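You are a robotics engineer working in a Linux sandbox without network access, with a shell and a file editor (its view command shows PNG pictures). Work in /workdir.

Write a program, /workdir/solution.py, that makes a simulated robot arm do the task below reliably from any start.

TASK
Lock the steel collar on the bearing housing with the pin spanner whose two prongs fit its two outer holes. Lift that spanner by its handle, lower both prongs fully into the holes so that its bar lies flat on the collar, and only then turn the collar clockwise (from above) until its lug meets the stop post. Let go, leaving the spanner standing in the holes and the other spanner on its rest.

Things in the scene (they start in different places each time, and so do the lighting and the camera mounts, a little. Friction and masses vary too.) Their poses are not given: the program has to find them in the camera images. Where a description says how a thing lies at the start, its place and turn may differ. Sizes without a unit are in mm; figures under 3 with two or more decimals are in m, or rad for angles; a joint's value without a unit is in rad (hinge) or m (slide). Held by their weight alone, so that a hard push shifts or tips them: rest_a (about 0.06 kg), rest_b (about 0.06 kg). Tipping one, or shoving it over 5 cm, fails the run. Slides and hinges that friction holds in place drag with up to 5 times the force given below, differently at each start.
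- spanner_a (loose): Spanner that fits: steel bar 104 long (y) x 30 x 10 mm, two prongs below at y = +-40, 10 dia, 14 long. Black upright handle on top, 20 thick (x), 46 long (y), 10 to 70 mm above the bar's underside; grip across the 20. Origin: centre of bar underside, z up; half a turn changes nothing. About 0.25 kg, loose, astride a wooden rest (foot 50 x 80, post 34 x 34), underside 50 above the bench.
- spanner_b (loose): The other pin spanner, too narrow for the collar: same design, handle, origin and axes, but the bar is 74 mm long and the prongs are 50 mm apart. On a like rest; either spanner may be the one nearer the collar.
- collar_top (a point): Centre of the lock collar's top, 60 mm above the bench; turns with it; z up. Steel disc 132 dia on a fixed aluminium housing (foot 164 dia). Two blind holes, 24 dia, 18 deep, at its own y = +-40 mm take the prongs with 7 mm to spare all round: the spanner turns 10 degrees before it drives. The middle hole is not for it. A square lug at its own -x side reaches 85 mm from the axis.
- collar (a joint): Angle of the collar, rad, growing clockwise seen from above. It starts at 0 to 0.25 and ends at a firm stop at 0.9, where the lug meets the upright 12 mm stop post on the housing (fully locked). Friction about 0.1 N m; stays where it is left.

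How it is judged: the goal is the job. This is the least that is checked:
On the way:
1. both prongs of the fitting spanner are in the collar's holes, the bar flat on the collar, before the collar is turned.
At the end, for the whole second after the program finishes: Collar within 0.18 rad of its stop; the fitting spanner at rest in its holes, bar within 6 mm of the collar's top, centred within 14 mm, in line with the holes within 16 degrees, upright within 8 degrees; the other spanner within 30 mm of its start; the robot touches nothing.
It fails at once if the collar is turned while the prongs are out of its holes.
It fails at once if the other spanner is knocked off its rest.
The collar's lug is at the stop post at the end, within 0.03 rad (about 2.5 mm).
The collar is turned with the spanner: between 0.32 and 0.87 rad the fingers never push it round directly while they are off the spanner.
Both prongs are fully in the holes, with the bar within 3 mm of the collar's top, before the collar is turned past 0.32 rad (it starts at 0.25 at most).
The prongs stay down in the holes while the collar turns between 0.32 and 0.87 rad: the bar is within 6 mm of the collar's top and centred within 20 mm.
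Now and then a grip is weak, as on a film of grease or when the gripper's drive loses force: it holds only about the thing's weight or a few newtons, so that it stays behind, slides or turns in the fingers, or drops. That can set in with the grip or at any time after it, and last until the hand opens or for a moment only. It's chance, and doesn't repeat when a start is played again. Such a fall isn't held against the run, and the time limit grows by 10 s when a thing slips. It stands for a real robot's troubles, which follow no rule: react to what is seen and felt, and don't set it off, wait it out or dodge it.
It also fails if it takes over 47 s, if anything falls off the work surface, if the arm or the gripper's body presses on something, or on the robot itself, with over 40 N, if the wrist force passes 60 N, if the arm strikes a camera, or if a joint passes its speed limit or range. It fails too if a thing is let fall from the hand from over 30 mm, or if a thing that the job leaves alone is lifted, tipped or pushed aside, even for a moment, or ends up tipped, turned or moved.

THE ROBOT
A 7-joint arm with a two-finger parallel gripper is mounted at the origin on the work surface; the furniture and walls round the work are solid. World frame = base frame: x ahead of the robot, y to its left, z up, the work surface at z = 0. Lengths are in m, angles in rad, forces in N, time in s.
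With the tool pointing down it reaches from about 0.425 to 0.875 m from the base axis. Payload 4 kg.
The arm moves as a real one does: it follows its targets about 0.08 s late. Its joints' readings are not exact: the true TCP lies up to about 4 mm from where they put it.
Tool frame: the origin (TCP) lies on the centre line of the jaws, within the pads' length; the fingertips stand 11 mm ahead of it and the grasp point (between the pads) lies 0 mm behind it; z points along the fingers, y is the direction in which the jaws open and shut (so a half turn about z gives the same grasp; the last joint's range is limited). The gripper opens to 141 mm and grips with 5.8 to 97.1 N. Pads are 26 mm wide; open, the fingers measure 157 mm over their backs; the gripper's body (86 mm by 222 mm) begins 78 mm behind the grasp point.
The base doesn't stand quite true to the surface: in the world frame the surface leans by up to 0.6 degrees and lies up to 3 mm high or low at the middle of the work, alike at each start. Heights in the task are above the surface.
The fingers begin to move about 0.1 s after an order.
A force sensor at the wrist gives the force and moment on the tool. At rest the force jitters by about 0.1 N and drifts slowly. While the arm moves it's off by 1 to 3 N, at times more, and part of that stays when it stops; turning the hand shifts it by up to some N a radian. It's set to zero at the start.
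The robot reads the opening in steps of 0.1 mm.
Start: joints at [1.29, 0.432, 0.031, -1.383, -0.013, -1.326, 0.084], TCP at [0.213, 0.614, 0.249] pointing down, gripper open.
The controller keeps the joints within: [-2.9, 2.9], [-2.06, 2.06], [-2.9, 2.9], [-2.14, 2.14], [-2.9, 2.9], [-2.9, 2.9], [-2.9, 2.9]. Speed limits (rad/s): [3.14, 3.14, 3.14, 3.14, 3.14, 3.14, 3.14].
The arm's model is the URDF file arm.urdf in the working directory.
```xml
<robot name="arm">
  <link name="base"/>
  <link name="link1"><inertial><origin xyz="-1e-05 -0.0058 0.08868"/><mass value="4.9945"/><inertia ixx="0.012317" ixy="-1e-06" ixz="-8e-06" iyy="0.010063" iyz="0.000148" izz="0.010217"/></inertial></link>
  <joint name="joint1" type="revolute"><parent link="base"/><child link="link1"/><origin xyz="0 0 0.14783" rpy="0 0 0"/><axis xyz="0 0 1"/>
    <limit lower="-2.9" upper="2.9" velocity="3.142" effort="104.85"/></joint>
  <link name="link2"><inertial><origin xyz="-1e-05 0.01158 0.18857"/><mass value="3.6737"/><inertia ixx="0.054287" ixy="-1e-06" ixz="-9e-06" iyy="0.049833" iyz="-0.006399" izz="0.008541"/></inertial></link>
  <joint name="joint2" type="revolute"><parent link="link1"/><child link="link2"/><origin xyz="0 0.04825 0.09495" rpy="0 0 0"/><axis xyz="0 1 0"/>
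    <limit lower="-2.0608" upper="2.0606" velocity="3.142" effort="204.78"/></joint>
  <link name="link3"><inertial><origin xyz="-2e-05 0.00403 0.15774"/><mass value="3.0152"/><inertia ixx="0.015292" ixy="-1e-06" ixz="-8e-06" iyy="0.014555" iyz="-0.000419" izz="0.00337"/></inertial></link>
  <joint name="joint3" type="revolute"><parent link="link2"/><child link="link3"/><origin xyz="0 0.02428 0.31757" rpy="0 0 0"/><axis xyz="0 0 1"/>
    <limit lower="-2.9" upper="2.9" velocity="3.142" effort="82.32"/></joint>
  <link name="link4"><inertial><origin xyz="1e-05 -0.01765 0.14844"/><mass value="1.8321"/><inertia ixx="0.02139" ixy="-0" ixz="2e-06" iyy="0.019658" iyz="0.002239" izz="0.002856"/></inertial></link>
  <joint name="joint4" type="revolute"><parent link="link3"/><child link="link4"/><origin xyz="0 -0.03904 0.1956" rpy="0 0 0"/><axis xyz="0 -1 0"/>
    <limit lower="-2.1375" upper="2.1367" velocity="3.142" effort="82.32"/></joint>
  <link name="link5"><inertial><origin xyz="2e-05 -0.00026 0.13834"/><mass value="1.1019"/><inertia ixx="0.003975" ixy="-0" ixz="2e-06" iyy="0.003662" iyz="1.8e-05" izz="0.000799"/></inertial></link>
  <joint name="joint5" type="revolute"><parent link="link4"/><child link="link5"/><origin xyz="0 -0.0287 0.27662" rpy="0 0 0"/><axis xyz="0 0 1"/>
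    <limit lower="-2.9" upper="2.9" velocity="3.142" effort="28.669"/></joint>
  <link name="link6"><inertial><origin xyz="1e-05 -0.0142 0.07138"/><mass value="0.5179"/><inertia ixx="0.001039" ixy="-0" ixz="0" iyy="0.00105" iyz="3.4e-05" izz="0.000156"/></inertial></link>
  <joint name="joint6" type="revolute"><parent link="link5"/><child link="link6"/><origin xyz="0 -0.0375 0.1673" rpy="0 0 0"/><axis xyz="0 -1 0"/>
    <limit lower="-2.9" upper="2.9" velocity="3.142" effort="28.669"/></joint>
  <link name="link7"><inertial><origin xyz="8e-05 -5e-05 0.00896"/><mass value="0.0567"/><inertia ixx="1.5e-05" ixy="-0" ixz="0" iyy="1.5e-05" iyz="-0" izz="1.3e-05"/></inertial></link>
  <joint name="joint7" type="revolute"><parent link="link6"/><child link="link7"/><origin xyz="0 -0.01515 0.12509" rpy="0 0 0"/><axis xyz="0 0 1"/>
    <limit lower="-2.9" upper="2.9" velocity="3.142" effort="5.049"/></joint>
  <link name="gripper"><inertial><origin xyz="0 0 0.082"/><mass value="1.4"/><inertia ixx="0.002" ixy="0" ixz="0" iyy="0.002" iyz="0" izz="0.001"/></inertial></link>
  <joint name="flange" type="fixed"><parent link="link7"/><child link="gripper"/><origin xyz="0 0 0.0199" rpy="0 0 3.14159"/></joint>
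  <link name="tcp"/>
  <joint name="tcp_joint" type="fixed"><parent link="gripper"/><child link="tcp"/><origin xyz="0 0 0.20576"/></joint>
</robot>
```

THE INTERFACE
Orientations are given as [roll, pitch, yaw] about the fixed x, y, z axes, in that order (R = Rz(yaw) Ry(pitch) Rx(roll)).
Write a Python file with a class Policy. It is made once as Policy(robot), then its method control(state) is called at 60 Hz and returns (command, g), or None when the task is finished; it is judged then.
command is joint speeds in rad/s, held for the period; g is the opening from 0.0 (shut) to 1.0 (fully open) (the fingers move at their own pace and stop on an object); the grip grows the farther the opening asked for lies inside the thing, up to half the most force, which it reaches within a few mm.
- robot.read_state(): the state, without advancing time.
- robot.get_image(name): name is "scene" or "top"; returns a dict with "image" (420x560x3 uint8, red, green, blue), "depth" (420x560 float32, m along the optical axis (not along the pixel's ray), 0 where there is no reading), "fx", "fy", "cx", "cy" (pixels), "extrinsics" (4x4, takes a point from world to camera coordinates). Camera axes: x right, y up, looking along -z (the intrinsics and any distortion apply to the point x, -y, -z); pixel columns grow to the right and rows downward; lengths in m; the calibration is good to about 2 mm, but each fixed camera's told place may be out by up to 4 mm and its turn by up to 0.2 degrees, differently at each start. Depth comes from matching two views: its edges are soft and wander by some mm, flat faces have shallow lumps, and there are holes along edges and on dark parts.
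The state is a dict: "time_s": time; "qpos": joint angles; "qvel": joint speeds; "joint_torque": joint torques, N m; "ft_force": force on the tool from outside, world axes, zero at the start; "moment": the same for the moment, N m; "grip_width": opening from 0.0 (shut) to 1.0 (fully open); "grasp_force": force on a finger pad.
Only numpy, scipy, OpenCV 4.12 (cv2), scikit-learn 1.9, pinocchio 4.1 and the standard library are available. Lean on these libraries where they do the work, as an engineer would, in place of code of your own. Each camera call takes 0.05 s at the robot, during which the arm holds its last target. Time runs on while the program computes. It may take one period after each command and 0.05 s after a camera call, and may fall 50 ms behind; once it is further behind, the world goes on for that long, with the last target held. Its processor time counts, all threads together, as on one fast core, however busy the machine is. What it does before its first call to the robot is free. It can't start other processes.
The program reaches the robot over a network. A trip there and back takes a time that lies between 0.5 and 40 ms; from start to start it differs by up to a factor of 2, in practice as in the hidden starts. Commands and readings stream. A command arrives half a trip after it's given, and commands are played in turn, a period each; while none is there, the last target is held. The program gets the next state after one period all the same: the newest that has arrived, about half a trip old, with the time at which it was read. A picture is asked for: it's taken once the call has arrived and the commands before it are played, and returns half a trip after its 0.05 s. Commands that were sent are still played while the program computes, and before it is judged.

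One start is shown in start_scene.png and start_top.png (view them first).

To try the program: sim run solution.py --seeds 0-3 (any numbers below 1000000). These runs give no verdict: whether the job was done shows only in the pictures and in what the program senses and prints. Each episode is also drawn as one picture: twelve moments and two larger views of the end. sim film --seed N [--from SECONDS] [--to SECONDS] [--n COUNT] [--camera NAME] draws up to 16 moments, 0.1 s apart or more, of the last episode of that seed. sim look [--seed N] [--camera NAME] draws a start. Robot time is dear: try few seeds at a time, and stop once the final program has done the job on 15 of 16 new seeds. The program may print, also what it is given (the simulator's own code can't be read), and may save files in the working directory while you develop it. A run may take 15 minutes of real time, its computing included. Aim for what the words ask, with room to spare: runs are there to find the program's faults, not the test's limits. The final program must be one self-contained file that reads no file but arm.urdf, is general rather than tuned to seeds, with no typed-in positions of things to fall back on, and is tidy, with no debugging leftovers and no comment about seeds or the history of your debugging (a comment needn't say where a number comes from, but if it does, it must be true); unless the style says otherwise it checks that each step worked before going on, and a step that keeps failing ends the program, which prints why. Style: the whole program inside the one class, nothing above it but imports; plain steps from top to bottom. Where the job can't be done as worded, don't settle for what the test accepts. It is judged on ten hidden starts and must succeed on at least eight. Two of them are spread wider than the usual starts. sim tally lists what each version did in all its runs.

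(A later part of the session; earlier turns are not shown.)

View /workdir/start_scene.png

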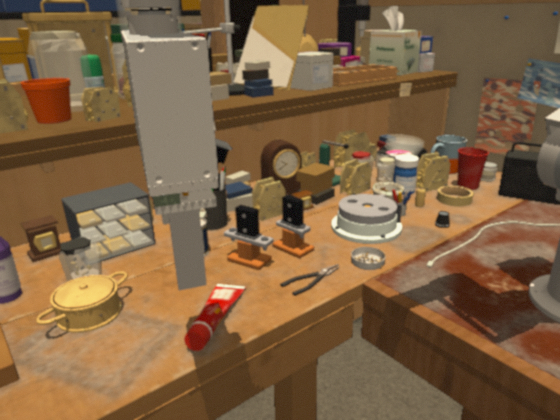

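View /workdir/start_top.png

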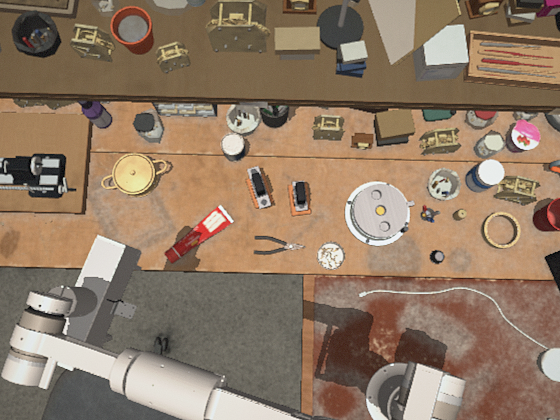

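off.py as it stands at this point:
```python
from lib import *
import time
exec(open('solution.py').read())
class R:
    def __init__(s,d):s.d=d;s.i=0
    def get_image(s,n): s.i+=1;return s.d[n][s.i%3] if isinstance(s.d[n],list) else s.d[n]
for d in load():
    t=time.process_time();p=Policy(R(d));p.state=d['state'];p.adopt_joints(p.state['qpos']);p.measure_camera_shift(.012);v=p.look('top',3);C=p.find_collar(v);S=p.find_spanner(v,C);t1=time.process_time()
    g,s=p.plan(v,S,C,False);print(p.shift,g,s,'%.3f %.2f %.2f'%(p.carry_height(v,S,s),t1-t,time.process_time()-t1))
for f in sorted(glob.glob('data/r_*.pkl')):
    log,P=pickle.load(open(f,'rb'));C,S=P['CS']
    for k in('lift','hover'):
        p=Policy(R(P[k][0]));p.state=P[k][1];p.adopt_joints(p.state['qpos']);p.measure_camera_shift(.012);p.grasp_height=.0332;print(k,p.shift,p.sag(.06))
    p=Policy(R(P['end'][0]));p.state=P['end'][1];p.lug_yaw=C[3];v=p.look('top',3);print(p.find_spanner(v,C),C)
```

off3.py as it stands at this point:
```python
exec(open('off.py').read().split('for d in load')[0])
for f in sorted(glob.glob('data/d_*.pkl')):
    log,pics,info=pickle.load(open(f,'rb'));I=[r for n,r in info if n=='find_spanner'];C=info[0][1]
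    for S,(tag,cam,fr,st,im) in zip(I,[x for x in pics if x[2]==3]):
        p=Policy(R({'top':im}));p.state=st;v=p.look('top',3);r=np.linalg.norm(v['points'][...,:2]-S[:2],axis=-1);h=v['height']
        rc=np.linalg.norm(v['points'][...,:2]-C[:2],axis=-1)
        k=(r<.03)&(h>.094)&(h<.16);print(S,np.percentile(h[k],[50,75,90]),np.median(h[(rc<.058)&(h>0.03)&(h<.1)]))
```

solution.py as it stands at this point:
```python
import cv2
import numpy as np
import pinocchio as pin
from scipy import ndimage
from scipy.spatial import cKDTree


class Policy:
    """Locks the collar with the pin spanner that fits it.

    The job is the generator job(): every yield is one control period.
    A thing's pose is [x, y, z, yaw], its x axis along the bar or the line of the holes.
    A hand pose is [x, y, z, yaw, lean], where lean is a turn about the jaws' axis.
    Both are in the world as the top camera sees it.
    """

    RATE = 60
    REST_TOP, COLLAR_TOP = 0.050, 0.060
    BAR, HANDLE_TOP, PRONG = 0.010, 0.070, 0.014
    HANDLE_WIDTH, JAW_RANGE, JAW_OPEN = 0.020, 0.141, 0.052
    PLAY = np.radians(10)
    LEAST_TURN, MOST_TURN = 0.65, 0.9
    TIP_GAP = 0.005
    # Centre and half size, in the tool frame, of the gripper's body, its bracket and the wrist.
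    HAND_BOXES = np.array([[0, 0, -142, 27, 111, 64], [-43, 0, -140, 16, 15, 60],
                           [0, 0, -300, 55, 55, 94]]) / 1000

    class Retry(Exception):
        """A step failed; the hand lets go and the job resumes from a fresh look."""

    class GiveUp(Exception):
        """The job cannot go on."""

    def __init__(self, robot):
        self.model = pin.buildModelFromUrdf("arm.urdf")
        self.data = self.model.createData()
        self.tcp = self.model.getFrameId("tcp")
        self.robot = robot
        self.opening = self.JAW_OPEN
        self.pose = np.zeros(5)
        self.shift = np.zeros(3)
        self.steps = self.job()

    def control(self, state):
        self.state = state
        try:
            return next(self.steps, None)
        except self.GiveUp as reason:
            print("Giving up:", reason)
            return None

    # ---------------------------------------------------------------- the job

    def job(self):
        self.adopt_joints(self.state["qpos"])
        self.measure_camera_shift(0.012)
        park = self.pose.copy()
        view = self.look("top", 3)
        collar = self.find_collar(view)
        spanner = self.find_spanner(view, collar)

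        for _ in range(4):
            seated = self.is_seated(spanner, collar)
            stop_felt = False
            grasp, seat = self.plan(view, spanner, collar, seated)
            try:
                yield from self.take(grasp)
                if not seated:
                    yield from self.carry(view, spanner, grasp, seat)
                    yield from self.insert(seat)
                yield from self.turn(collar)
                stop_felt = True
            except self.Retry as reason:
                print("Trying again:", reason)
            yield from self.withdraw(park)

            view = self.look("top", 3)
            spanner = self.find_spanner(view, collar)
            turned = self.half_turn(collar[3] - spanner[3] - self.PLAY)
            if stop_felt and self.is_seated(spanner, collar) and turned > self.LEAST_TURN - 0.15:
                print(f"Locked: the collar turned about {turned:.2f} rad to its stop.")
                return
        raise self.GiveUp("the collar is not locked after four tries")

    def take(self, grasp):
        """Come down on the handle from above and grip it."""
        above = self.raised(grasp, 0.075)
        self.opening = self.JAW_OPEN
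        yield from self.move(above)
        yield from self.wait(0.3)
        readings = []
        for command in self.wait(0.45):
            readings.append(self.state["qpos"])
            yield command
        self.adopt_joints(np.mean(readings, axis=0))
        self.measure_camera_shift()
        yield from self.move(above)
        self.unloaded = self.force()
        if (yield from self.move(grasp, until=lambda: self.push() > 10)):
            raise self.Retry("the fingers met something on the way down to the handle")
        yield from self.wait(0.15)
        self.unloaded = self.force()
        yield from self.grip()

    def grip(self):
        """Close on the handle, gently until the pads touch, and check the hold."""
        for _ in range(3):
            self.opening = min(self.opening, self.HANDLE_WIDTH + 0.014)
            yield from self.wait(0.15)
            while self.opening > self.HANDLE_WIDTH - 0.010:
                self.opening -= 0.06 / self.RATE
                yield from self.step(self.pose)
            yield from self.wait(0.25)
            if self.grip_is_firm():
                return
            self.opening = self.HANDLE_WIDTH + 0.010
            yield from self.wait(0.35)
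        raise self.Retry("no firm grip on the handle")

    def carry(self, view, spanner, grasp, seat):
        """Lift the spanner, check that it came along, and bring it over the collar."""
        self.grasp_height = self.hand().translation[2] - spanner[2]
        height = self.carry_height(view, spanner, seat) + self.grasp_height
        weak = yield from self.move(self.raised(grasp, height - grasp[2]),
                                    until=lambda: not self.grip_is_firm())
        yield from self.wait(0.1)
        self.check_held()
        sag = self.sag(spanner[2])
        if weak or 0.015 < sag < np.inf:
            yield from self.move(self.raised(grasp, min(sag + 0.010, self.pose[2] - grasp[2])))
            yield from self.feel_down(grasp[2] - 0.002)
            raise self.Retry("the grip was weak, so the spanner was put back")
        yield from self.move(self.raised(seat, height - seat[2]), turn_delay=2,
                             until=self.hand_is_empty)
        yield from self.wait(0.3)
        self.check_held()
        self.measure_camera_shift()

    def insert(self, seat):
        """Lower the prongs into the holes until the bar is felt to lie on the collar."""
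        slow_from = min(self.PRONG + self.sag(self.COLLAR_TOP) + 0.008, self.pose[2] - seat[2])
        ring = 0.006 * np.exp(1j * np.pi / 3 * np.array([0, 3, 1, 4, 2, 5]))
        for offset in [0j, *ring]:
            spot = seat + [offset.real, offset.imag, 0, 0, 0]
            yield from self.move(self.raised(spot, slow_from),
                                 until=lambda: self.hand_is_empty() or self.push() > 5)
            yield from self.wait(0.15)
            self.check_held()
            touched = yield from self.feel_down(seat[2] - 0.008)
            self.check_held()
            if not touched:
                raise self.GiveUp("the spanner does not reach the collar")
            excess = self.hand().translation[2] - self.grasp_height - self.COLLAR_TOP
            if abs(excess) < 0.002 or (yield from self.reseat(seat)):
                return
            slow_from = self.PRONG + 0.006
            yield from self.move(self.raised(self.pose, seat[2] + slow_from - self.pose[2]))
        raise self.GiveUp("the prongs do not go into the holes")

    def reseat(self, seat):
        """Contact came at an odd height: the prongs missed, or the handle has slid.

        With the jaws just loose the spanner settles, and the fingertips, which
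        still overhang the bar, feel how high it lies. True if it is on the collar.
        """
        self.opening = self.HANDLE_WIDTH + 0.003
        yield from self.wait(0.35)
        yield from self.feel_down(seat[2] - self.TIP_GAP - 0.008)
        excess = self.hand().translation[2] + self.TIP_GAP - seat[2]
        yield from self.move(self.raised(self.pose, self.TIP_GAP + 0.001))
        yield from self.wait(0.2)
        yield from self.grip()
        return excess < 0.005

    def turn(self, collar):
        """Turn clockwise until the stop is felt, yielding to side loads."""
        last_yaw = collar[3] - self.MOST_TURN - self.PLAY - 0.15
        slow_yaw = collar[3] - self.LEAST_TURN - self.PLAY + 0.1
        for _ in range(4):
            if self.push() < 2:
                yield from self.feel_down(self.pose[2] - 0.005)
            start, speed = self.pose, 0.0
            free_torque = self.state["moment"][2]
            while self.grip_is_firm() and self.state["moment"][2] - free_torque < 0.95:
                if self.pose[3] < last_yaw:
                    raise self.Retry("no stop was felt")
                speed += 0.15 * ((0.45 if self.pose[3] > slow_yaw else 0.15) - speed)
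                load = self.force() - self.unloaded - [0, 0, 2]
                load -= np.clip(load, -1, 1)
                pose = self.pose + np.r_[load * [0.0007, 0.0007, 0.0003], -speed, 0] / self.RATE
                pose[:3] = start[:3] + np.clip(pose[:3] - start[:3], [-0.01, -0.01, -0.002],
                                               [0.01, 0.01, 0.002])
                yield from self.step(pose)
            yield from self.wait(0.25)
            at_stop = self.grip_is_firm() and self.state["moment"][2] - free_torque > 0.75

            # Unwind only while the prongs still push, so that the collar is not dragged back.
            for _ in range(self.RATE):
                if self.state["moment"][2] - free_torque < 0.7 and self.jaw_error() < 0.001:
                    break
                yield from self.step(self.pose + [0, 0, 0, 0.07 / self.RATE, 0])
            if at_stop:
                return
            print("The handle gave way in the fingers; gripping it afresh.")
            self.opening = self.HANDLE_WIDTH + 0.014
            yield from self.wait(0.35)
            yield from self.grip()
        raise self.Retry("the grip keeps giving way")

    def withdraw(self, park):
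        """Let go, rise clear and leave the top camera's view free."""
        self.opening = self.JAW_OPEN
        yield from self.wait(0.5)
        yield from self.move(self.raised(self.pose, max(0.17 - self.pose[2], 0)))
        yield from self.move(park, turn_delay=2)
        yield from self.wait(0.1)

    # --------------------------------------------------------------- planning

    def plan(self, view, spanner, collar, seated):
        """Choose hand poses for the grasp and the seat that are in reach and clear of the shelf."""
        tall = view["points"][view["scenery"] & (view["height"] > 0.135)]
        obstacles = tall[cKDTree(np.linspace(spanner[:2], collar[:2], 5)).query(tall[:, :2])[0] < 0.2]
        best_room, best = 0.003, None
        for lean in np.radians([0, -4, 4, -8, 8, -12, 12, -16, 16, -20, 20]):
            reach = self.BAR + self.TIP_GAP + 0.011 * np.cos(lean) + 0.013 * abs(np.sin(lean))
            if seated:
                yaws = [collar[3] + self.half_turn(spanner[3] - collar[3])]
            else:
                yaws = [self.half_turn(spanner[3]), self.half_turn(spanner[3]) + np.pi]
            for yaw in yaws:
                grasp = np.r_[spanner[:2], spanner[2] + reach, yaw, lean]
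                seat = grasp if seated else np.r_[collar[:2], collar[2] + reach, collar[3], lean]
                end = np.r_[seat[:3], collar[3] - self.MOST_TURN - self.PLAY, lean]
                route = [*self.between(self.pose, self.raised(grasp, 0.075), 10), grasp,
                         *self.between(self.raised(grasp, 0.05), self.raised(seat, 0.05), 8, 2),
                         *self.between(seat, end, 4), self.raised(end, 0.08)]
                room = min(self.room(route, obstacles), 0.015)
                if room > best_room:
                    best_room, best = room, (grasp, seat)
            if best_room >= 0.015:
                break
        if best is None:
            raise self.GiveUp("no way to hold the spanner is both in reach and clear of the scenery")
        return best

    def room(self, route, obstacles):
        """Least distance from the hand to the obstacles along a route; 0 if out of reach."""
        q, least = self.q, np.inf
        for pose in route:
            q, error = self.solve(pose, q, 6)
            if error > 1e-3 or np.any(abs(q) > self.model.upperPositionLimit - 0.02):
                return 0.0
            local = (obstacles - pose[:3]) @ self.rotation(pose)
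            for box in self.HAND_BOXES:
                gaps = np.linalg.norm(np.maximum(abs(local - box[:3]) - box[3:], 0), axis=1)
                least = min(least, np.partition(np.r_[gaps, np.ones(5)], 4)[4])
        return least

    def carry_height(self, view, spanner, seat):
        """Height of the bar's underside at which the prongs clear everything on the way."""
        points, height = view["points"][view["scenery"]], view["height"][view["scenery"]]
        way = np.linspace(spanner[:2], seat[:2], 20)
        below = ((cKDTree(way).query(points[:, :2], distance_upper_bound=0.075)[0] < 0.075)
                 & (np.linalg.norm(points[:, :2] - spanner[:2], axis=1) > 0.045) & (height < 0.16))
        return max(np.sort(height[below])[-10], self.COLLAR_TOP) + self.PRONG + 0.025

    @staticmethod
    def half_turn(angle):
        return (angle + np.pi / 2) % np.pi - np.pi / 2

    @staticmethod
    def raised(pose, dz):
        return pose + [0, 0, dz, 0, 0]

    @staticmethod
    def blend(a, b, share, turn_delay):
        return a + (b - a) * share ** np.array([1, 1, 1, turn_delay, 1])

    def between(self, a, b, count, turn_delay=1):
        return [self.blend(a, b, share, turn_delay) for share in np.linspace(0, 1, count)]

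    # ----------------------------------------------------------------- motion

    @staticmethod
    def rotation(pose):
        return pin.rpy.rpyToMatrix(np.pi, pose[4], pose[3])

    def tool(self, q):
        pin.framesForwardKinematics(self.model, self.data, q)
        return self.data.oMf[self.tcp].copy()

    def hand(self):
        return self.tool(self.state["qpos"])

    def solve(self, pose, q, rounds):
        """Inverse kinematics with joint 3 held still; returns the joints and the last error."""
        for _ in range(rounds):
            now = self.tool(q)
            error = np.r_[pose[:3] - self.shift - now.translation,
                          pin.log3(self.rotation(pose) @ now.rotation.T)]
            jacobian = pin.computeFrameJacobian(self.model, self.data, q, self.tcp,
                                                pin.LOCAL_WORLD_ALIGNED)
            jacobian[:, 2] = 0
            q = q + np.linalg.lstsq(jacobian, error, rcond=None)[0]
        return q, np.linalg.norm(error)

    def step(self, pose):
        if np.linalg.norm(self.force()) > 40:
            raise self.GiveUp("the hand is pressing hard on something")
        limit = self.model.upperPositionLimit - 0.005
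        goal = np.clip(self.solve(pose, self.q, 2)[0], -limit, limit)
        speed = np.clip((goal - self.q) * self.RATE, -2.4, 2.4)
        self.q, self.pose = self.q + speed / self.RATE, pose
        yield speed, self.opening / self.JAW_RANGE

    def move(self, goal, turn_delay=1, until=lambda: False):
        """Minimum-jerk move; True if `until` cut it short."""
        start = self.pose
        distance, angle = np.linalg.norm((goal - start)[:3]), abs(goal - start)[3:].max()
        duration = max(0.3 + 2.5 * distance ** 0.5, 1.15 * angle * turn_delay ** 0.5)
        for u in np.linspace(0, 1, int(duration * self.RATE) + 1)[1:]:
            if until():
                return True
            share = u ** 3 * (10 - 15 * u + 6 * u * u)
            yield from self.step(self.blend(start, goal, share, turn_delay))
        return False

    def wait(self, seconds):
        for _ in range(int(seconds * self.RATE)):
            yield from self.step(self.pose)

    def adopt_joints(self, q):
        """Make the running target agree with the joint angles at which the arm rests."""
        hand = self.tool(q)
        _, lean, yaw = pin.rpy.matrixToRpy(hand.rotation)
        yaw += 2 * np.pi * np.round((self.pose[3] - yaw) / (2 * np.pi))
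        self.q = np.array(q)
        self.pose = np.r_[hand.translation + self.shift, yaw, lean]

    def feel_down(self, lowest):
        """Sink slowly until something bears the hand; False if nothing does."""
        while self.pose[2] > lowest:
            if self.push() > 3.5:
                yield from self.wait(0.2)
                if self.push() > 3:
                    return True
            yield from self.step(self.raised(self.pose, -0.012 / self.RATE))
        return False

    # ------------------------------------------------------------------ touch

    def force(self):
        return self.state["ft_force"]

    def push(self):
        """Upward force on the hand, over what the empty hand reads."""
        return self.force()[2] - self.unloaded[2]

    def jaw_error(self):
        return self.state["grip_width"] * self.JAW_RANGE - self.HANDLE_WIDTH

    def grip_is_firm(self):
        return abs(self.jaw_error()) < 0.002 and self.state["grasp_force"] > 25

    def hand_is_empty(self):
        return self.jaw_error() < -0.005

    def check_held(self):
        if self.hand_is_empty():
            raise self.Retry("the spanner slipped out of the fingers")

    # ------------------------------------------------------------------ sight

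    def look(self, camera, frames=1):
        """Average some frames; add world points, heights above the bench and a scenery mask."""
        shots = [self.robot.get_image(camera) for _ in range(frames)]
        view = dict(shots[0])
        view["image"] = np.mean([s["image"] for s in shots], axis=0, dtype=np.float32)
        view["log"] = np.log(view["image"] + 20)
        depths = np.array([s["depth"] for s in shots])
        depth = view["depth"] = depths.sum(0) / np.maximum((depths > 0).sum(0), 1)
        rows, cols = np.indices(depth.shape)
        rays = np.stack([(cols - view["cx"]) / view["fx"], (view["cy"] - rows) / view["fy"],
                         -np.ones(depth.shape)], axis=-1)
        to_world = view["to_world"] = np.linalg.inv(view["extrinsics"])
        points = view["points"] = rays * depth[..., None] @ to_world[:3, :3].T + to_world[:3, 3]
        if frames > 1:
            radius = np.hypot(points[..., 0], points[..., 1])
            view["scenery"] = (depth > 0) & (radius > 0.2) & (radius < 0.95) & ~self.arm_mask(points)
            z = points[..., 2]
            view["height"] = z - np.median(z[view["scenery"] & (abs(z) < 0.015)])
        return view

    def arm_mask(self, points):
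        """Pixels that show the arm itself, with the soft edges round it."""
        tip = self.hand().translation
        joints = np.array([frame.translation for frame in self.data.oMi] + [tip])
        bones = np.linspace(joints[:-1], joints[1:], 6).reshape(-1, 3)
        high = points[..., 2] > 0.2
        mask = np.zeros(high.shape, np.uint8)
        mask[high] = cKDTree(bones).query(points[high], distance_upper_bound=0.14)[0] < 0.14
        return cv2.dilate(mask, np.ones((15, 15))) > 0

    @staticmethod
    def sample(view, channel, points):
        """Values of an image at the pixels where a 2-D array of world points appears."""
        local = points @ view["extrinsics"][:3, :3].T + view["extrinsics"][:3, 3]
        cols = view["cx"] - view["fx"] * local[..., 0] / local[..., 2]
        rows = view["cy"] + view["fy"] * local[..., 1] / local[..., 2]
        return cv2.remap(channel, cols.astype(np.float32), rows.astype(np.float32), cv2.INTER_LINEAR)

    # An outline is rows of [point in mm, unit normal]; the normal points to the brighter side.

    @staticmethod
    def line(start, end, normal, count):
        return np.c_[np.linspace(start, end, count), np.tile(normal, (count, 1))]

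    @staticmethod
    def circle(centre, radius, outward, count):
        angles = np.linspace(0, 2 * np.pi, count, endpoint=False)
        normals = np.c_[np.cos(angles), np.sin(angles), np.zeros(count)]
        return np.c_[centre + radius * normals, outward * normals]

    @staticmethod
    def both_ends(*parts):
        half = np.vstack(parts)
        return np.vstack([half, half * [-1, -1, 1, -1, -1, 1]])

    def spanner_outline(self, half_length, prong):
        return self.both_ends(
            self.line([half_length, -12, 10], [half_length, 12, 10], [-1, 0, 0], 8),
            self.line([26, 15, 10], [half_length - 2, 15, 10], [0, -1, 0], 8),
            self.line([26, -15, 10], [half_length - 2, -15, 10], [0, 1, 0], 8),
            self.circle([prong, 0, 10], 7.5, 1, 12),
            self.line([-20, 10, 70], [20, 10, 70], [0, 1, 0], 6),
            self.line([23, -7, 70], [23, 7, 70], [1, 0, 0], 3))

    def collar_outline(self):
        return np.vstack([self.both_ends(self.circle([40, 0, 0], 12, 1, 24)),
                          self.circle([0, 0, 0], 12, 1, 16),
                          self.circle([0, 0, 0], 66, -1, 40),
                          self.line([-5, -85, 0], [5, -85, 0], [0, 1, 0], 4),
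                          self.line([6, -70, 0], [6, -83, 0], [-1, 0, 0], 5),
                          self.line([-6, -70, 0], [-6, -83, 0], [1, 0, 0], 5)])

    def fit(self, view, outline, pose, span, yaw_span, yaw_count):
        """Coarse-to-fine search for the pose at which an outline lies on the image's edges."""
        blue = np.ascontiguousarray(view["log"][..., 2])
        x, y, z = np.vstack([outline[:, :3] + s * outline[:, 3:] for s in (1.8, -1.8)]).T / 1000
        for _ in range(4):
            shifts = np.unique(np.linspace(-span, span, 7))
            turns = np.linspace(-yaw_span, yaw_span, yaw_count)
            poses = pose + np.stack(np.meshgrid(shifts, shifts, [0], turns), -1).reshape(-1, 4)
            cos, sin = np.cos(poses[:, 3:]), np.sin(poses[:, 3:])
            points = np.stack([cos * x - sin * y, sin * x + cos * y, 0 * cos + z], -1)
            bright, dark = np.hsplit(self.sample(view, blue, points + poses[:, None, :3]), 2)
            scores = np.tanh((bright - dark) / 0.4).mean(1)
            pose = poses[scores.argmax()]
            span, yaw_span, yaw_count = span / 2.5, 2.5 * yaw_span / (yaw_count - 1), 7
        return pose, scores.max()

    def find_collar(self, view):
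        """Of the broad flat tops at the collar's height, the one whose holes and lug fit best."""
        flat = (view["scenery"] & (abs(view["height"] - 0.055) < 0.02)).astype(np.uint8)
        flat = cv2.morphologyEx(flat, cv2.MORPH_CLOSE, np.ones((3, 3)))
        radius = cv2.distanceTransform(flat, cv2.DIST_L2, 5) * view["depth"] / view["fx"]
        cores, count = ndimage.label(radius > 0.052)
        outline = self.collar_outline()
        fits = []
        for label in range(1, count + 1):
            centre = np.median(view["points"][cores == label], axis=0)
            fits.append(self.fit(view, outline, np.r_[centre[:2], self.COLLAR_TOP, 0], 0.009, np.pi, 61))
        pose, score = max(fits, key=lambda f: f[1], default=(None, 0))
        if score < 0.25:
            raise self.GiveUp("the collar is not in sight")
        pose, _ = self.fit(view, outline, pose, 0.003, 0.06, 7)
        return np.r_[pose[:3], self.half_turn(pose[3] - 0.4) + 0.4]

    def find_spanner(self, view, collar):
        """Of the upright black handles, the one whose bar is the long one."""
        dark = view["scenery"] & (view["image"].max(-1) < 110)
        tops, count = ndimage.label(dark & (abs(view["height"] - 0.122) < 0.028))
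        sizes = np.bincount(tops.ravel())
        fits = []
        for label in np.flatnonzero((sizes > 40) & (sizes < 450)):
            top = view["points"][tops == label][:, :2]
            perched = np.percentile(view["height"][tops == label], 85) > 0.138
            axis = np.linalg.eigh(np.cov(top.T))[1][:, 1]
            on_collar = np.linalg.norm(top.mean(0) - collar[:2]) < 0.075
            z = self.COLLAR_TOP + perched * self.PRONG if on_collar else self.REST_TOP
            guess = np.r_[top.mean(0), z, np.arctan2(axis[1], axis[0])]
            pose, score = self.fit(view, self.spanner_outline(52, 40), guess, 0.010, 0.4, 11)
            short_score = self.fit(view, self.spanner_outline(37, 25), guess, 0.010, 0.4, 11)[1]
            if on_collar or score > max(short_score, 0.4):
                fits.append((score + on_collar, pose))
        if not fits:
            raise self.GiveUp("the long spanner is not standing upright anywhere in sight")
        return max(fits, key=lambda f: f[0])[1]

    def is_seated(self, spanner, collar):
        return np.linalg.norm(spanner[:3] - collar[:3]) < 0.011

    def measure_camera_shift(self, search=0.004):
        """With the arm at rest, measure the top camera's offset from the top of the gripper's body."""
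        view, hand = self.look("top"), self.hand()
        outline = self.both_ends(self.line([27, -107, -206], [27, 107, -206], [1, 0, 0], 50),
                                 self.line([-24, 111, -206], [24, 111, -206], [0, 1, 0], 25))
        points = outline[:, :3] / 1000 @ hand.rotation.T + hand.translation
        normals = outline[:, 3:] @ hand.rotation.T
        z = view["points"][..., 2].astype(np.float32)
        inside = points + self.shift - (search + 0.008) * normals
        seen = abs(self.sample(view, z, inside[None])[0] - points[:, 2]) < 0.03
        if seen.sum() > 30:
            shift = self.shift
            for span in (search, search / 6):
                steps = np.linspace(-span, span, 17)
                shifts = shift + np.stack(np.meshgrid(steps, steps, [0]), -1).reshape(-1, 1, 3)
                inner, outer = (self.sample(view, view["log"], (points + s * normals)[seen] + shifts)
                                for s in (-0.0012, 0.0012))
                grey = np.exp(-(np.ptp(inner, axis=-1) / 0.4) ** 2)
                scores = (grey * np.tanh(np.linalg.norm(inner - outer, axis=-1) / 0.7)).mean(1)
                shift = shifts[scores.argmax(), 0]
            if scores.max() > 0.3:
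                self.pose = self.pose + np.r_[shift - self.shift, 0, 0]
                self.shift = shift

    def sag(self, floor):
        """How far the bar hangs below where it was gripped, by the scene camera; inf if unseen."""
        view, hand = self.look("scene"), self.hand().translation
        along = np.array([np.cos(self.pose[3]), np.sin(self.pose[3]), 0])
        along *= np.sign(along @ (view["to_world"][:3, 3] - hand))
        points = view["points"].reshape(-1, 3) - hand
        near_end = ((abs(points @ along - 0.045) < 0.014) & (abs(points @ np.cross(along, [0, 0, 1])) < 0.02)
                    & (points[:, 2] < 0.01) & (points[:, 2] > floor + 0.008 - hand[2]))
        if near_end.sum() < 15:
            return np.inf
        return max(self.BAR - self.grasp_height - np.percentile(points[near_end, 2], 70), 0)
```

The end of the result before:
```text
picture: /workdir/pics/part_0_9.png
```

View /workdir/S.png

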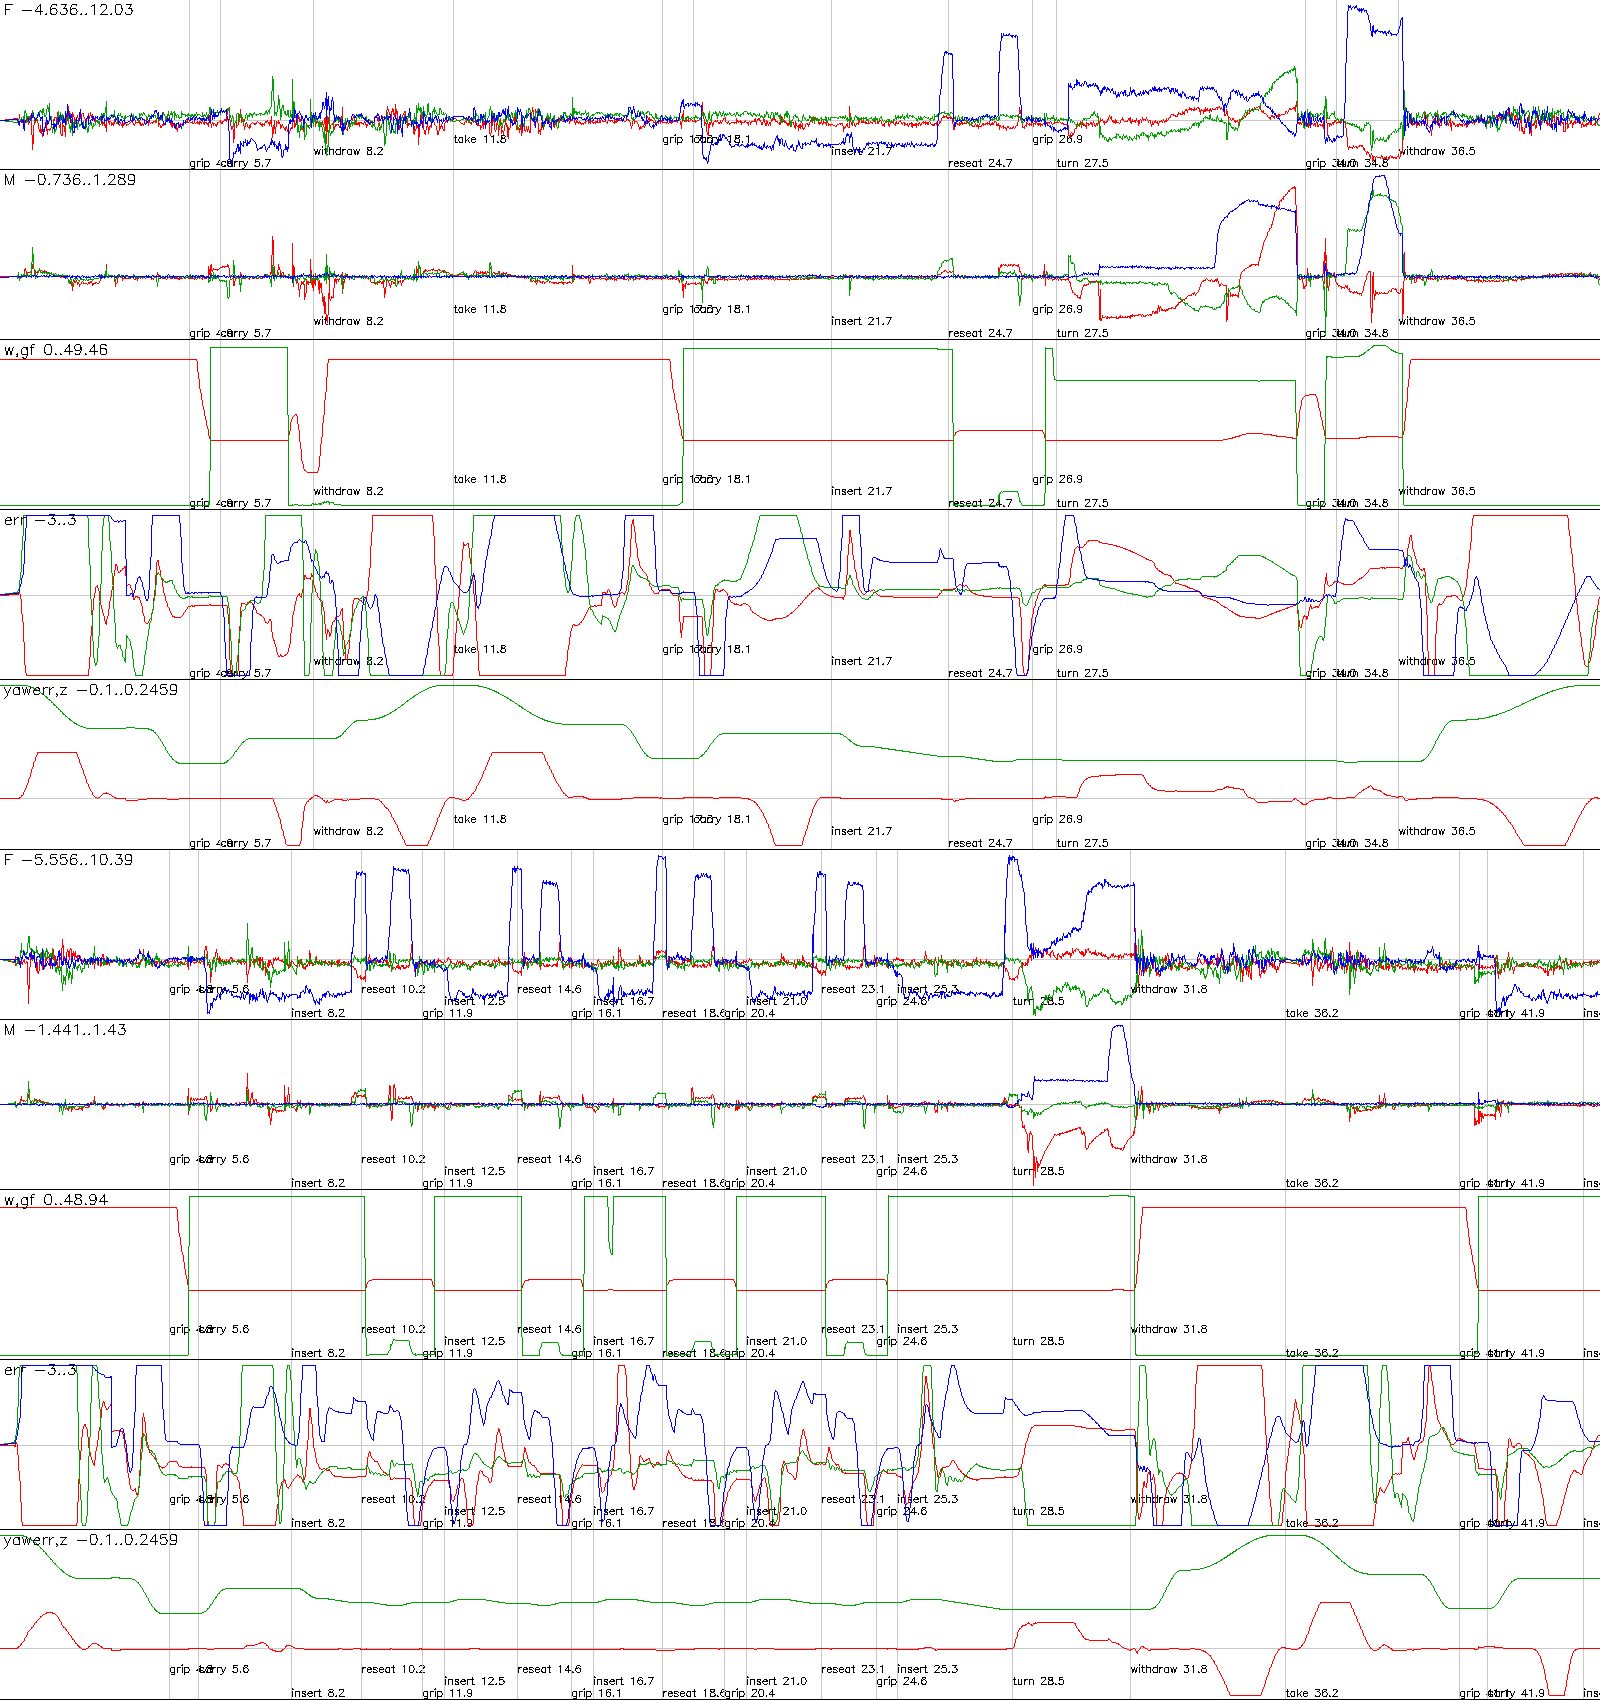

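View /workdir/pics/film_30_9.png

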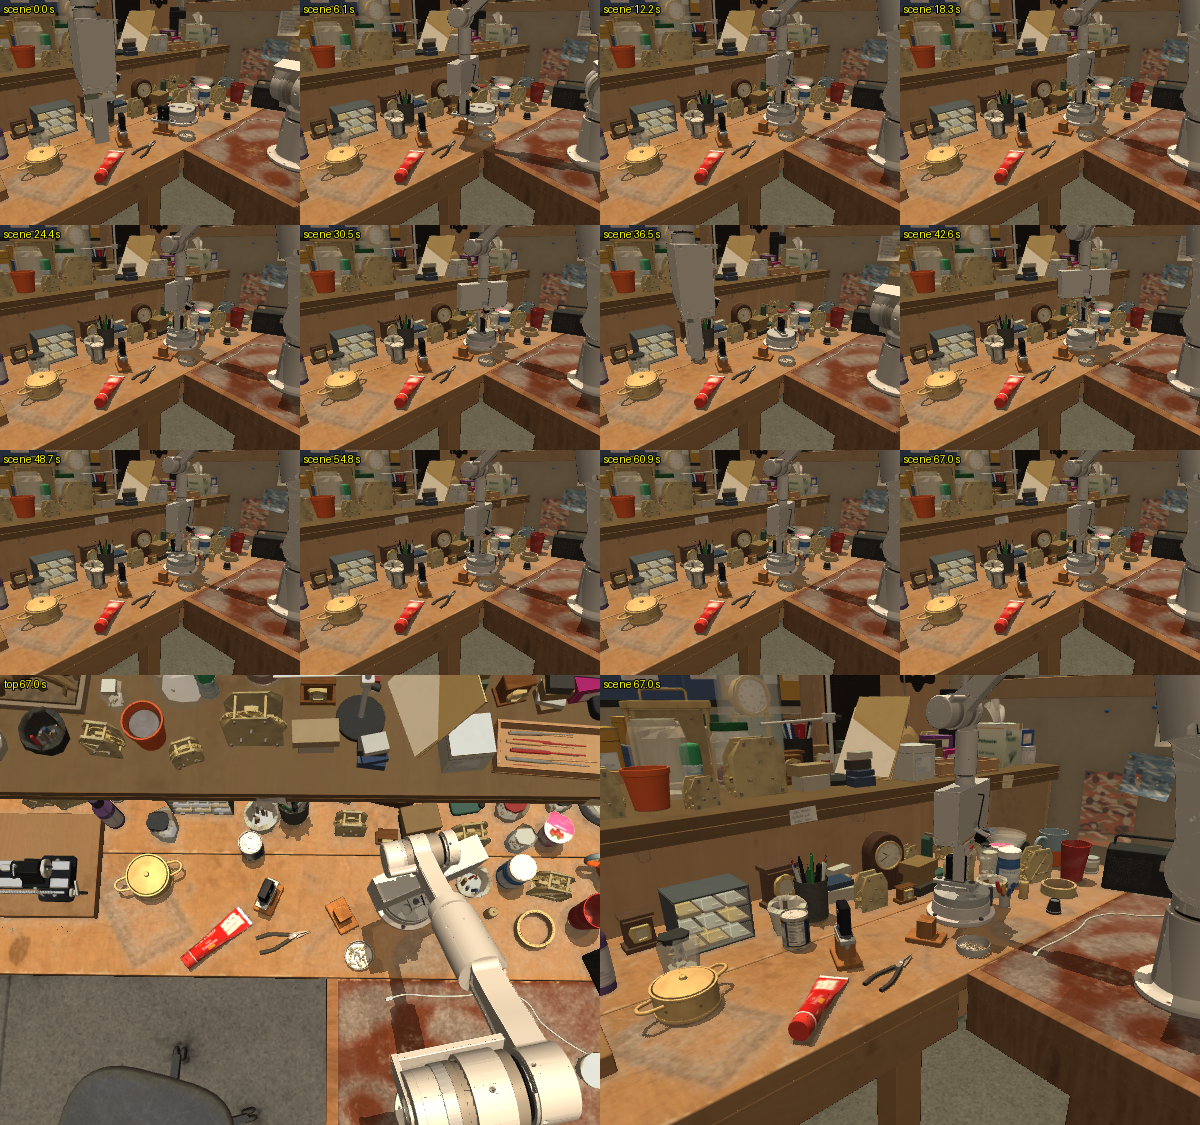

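```bash
cd /workdir; python3 - <<'E'
s=open('solution.py').read()
def rep(a,b):
    global s
    assert s.count(a)==1,a
    s=s.replace(a,b)
rep('''            self.line([-20, 10, 70], [20, 10, 70], [0, 1, 0], 6),
            self.line([23, -7, 70], [23, 7, 70], [1, 0, 0], 3))''','''            *(self.line([-20, 10, z], [20, 10, z], [0, 1, 0], 8) for z in (10, 70)),
            *(self.line([23, -7, z], [23, 7, z], [1, 0, 0], 6) for z in (10, 70)))''')
rep('["grasp_force"] > 25','["grasp_force"] > 42')
rep('''            if abs(excess) < 0.002 or (yield from self.reseat(seat)):
                return
''','''            missed_again = offset != 0 and abs(excess - self.PRONG) < 0.003
            if abs(excess) < 0.002 or (not missed_again and (yield from self.reseat(seat))):
                return
''')
rep('''        for _ in range(4):
            seated = self.is_seated(spanner, collar)
            stop_felt = False
''','''        seated = False
        for _ in range(4):
            stop_felt = False
''')
rep('''                    yield from self.insert(seat)
''','''                    yield from self.insert(seat)
                    seated = True
''')
rep('''            turned = self.half_turn(collar[3] - spanner[3] - self.PLAY)
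            if stop_felt and self.is_seated(spanner, collar) and turned > self.LEAST_TURN - 0.15:
''','''            if seated and not self.is_seated(spanner, collar):
                raise self.GiveUp("the spanner was put in the holes but is not seen standing in them")
            seated = self.is_seated(spanner, collar)
            turned = self.half_turn(collar[3] - spanner[3] - self.PLAY)
            if stop_felt and turned > self.LEAST_TURN - 0.15:
''')
open('solution.py','w').write(s)
E
cat > off7.py <<'E'
exec(open('off.py').read().split('for d in load')[0])
T=[]
for f in sorted(glob.glob('data/d_*.pkl')):
    log,pics,info=pickle.load(open(f,'rb'));C=info[0][1];I=[r for n,r in info if n=='find_spanner']
    for S0,(tag,cam,fr,st,c) in zip(I,[x for x in pics if x[2]==3]):
        p=Policy(R({'top':c}));p.state=st;v=p.look('top',3);sc=[];fit=p.fit
        def ff(*a): r=fit(*a);sc.append(round(float(r[1]),2));return r
        p.fit=ff;S=p.find_spanner(v,C);print(f[7:-4],S[2],np.round((S[:2]-S0[:2])*1000,1),round(p.half_turn(S[3]-S0[3]),3),np.round((S-C)[:2]*1000,1),sc)
        if S[2]>.055:
            u=proj(c,C[:3]);s=3.8;t=cv2.warpAffine(c['image'],np.array([[s,0,160-s*u[0]],[0,s,160-s*u[1]]]),(320,320),flags=cv2.INTER_CUBIC)[...,::-1].copy()
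            E=p.spanner_outline(52,40)[:,:3]/1000@pin.rpy.rpyToMatrix(0,0,S[3]).T+S[:3]
            for w in proj(c,E): t[int(round((w[1]-u[1])*s+160))%320,int(round((w[0]-u[0])*s+160))%320]=(0,255,0)
            T.append(t)
T+=[T[0]*0]*(-len(T)%5);cv2.imwrite('T.png',np.vstack([np.hstack(T[i:i+5]) for i in range(0,len(T),5)]))
E
python3 off7.py
```

View /workdir/T.png

```text
-0.0498_1514 0.05 [-0.3  0. ] -0.006 [  7.1 245.7] [0.13, 0.16, 0.28, 0.46, 0.57, 0.38]
-0.0498_1514 0.06 [-0.2  0. ] 0.006 [-0.5  0.1] [0.14, 0.16, 0.28, 0.45, 0.34, 0.21, 0.34, 0.28]
0.0141_1495 0.05 [0.  0.5] 0.0 [-64.7 199.5] [0.19, 0.17, 0.41, 0.54, 0.62, 0.4]
0.0141_1495 0.06 [0.6 0.4] 0.017 [ 0.7 -0.7] [0.18, 0.16, 0.41, 0.53, 0.39, 0.33]
0.0141_1724 0.05 [0.  0.5] 0.0 [-64.7 199.5] [0.19, 0.17, 0.41, 0.54, 0.62, 0.4]
0.0234_1466 0.05 [-0.2  0.3] 0.0 [ 53.6 218.1] [0.68, 0.47, 0.36, 0.53, 0.19, 0.22]
0.0234_1466 0.06 [0.  0.2] 0.0 [ 0.8 -0.1] [0.37, 0.53, 0.43, 0.3, 0.24, 0.21]
0.0234_1720 0.05 [-0.2  0.3] 0.0 [ 53.6 218.1] [0.68, 0.47, 0.36, 0.53, 0.19, 0.22]
0.0234_1905 0.05 [-0.2  0.3] 0.0 [ 53.6 218.1] [0.68, 0.47, 0.36, 0.53, 0.19, 0.22]
0.1103_1498 0.05 [-0.1 -0.1] 0.0 [ 66.6 183.9] [0.6, 0.38, 0.36, 0.57]
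0.1103_1498 0.06 [-0.2  0. ] -0.006 [ 0.7 -0.8] [0.36, 0.57, 0.42, 0.3]
0.1103_1726 0.05 [-0.1 -0.1] 0.0 [ 66.6 183.9] [0.6, 0.38, 0.36, 0.57]
0.1143_1469 0.05 [-0.2  0.4] -0.003 [-17.2 169.1] [0.14, 0.18, 0.44, 0.58, 0.68, 0.5]
0.1143_1469 0.06 [ 0.2 -0.2] 0.0 [ 0.6 -0.7] [0.45, 0.58, 0.55, 0.42]
0.1143_1722 0.05 [-0.2  0.4] -0.003 [-17.2 169.1] [0.14, 0.18, 0.44, 0.58, 0.68, 0.5]
0.1143_1722 0.06 [-1.8  1.3] 0.0 [-16.9  51.7] [0.44, 0.58, 0.52, 0.43]
0.1143_1836 0.05 [-0.2  0.4] -0.003 [-17.2 169.1] [0.14, 0.18, 0.44, 0.58, 0.68, 0.5]
0.1143_1836 0.06 [0. 0.] 0.008 [-14.5  49.5] [0.42, 0.58, 0.54, 0.4]
0.1143_1836 0.06 [-0.2  0.2] 0.0 [-1.4  1. ] [0.44, 0.58, 0.55, 0.41]
0.2482_1319 0.05 [ 0.4 -0.5] -0.012 [127.8 281.3] [0.62, 0.42, 0.29, 0.54]
0.2482_1319 0.06 [-0.5 -0.3] 0.012 [ 0.6 -0.7] [0.15, 0.19, 0.28, 0.53, 0.41, 0.34]
0.2510_1318 0.05 [ 0.  -0.1] 0.0 [ 55.1 313. ] [0.75, 0.56, 0.23, 0.52]
0.2510_1318 0.06 [-0.2  0. ] -0.006 [-0.1 -0. ] [0.14, 0.19, 0.22, 0.51, 0.44, 0.37]
0.2510_1887 0.05 [ 0.  -0.1] 0.0 [ 55.1 313. ] [0.75, 0.56, 0.23, 0.52]
0.2510_1887 0.05 [0. 0.] -0.006 [ 52.  313.1] [0.74, 0.57, 0.29, 0.51]
0.2510_1887 0.06 [-0.2  0. ] 0.0 [ 0.7 -0.3] [0.29, 0.51, 0.45, 0.34]
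0.3382_1321 0.05 [-0.2  0.2] 0.0 [ 51.4 227.9] [0.36, 0.55, 0.65, 0.42]
0.3382_1321 0.06 [-0.5 -0.3] -0.011 [-1.6  1.2] [0.36, 0.55, 0.38, 0.3]
0.3382_1649 0.05 [-0.2  0.2] 0.0 [ 51.4 227.9] [0.36, 0.55, 0.65, 0.42]
0.4180_1465 0.05 [-0.5  0. ] 0.0 [-48.2 159.1] [0.23, 0.53, 0.64, 0.43]
0.4180_1465 0.06 [0.2 0.4] -0.012 [1.1 0.9] [0.37, 0.41, 0.24, 0.52]
0.4180_1669 0.05 [-0.5  0. ] 0.0 [-48.2 159.1] [0.23, 0.53, 0.64, 0.43]
0.4180_1669 0.06 [0.3 0.2] 0.0 [1.8 0.2] [0.38, 0.4, 0.23, 0.54]
0.4180_1861 0.05 [-0.5  0. ] 0.0 [-48.2 159.1] [0.23, 0.53, 0.64, 0.43]
0.4180_1861 0.06 [14.6 -8.7] -0.061 [0.5 1.2] [0.18, 0.16, 0.37, 0.43, 0.24, 0.52]
0.4458_1511 0.05 [-0.2 -0.2] 0.0 [ 33.2 187.2] [0.63, 0.45, 0.26, 0.54]
0.4458_1511 0.06 [-0.2  0. ] 0.0 [ 1.3 -0.5] [0.39, 0.38, 0.26, 0.54]
0.5876_1463 0.05 [-0.3 -0.2] -0.002 [ 49.9 221.6] [0.15, 0.23, 0.76, 0.59, 0.26, 0.5]
0.5876_1463 0.06 [0.  0.2] -0.0 [-0.1  0.7] [0.16, 0.19, 0.25, 0.5, 0.38, 0.29]
```

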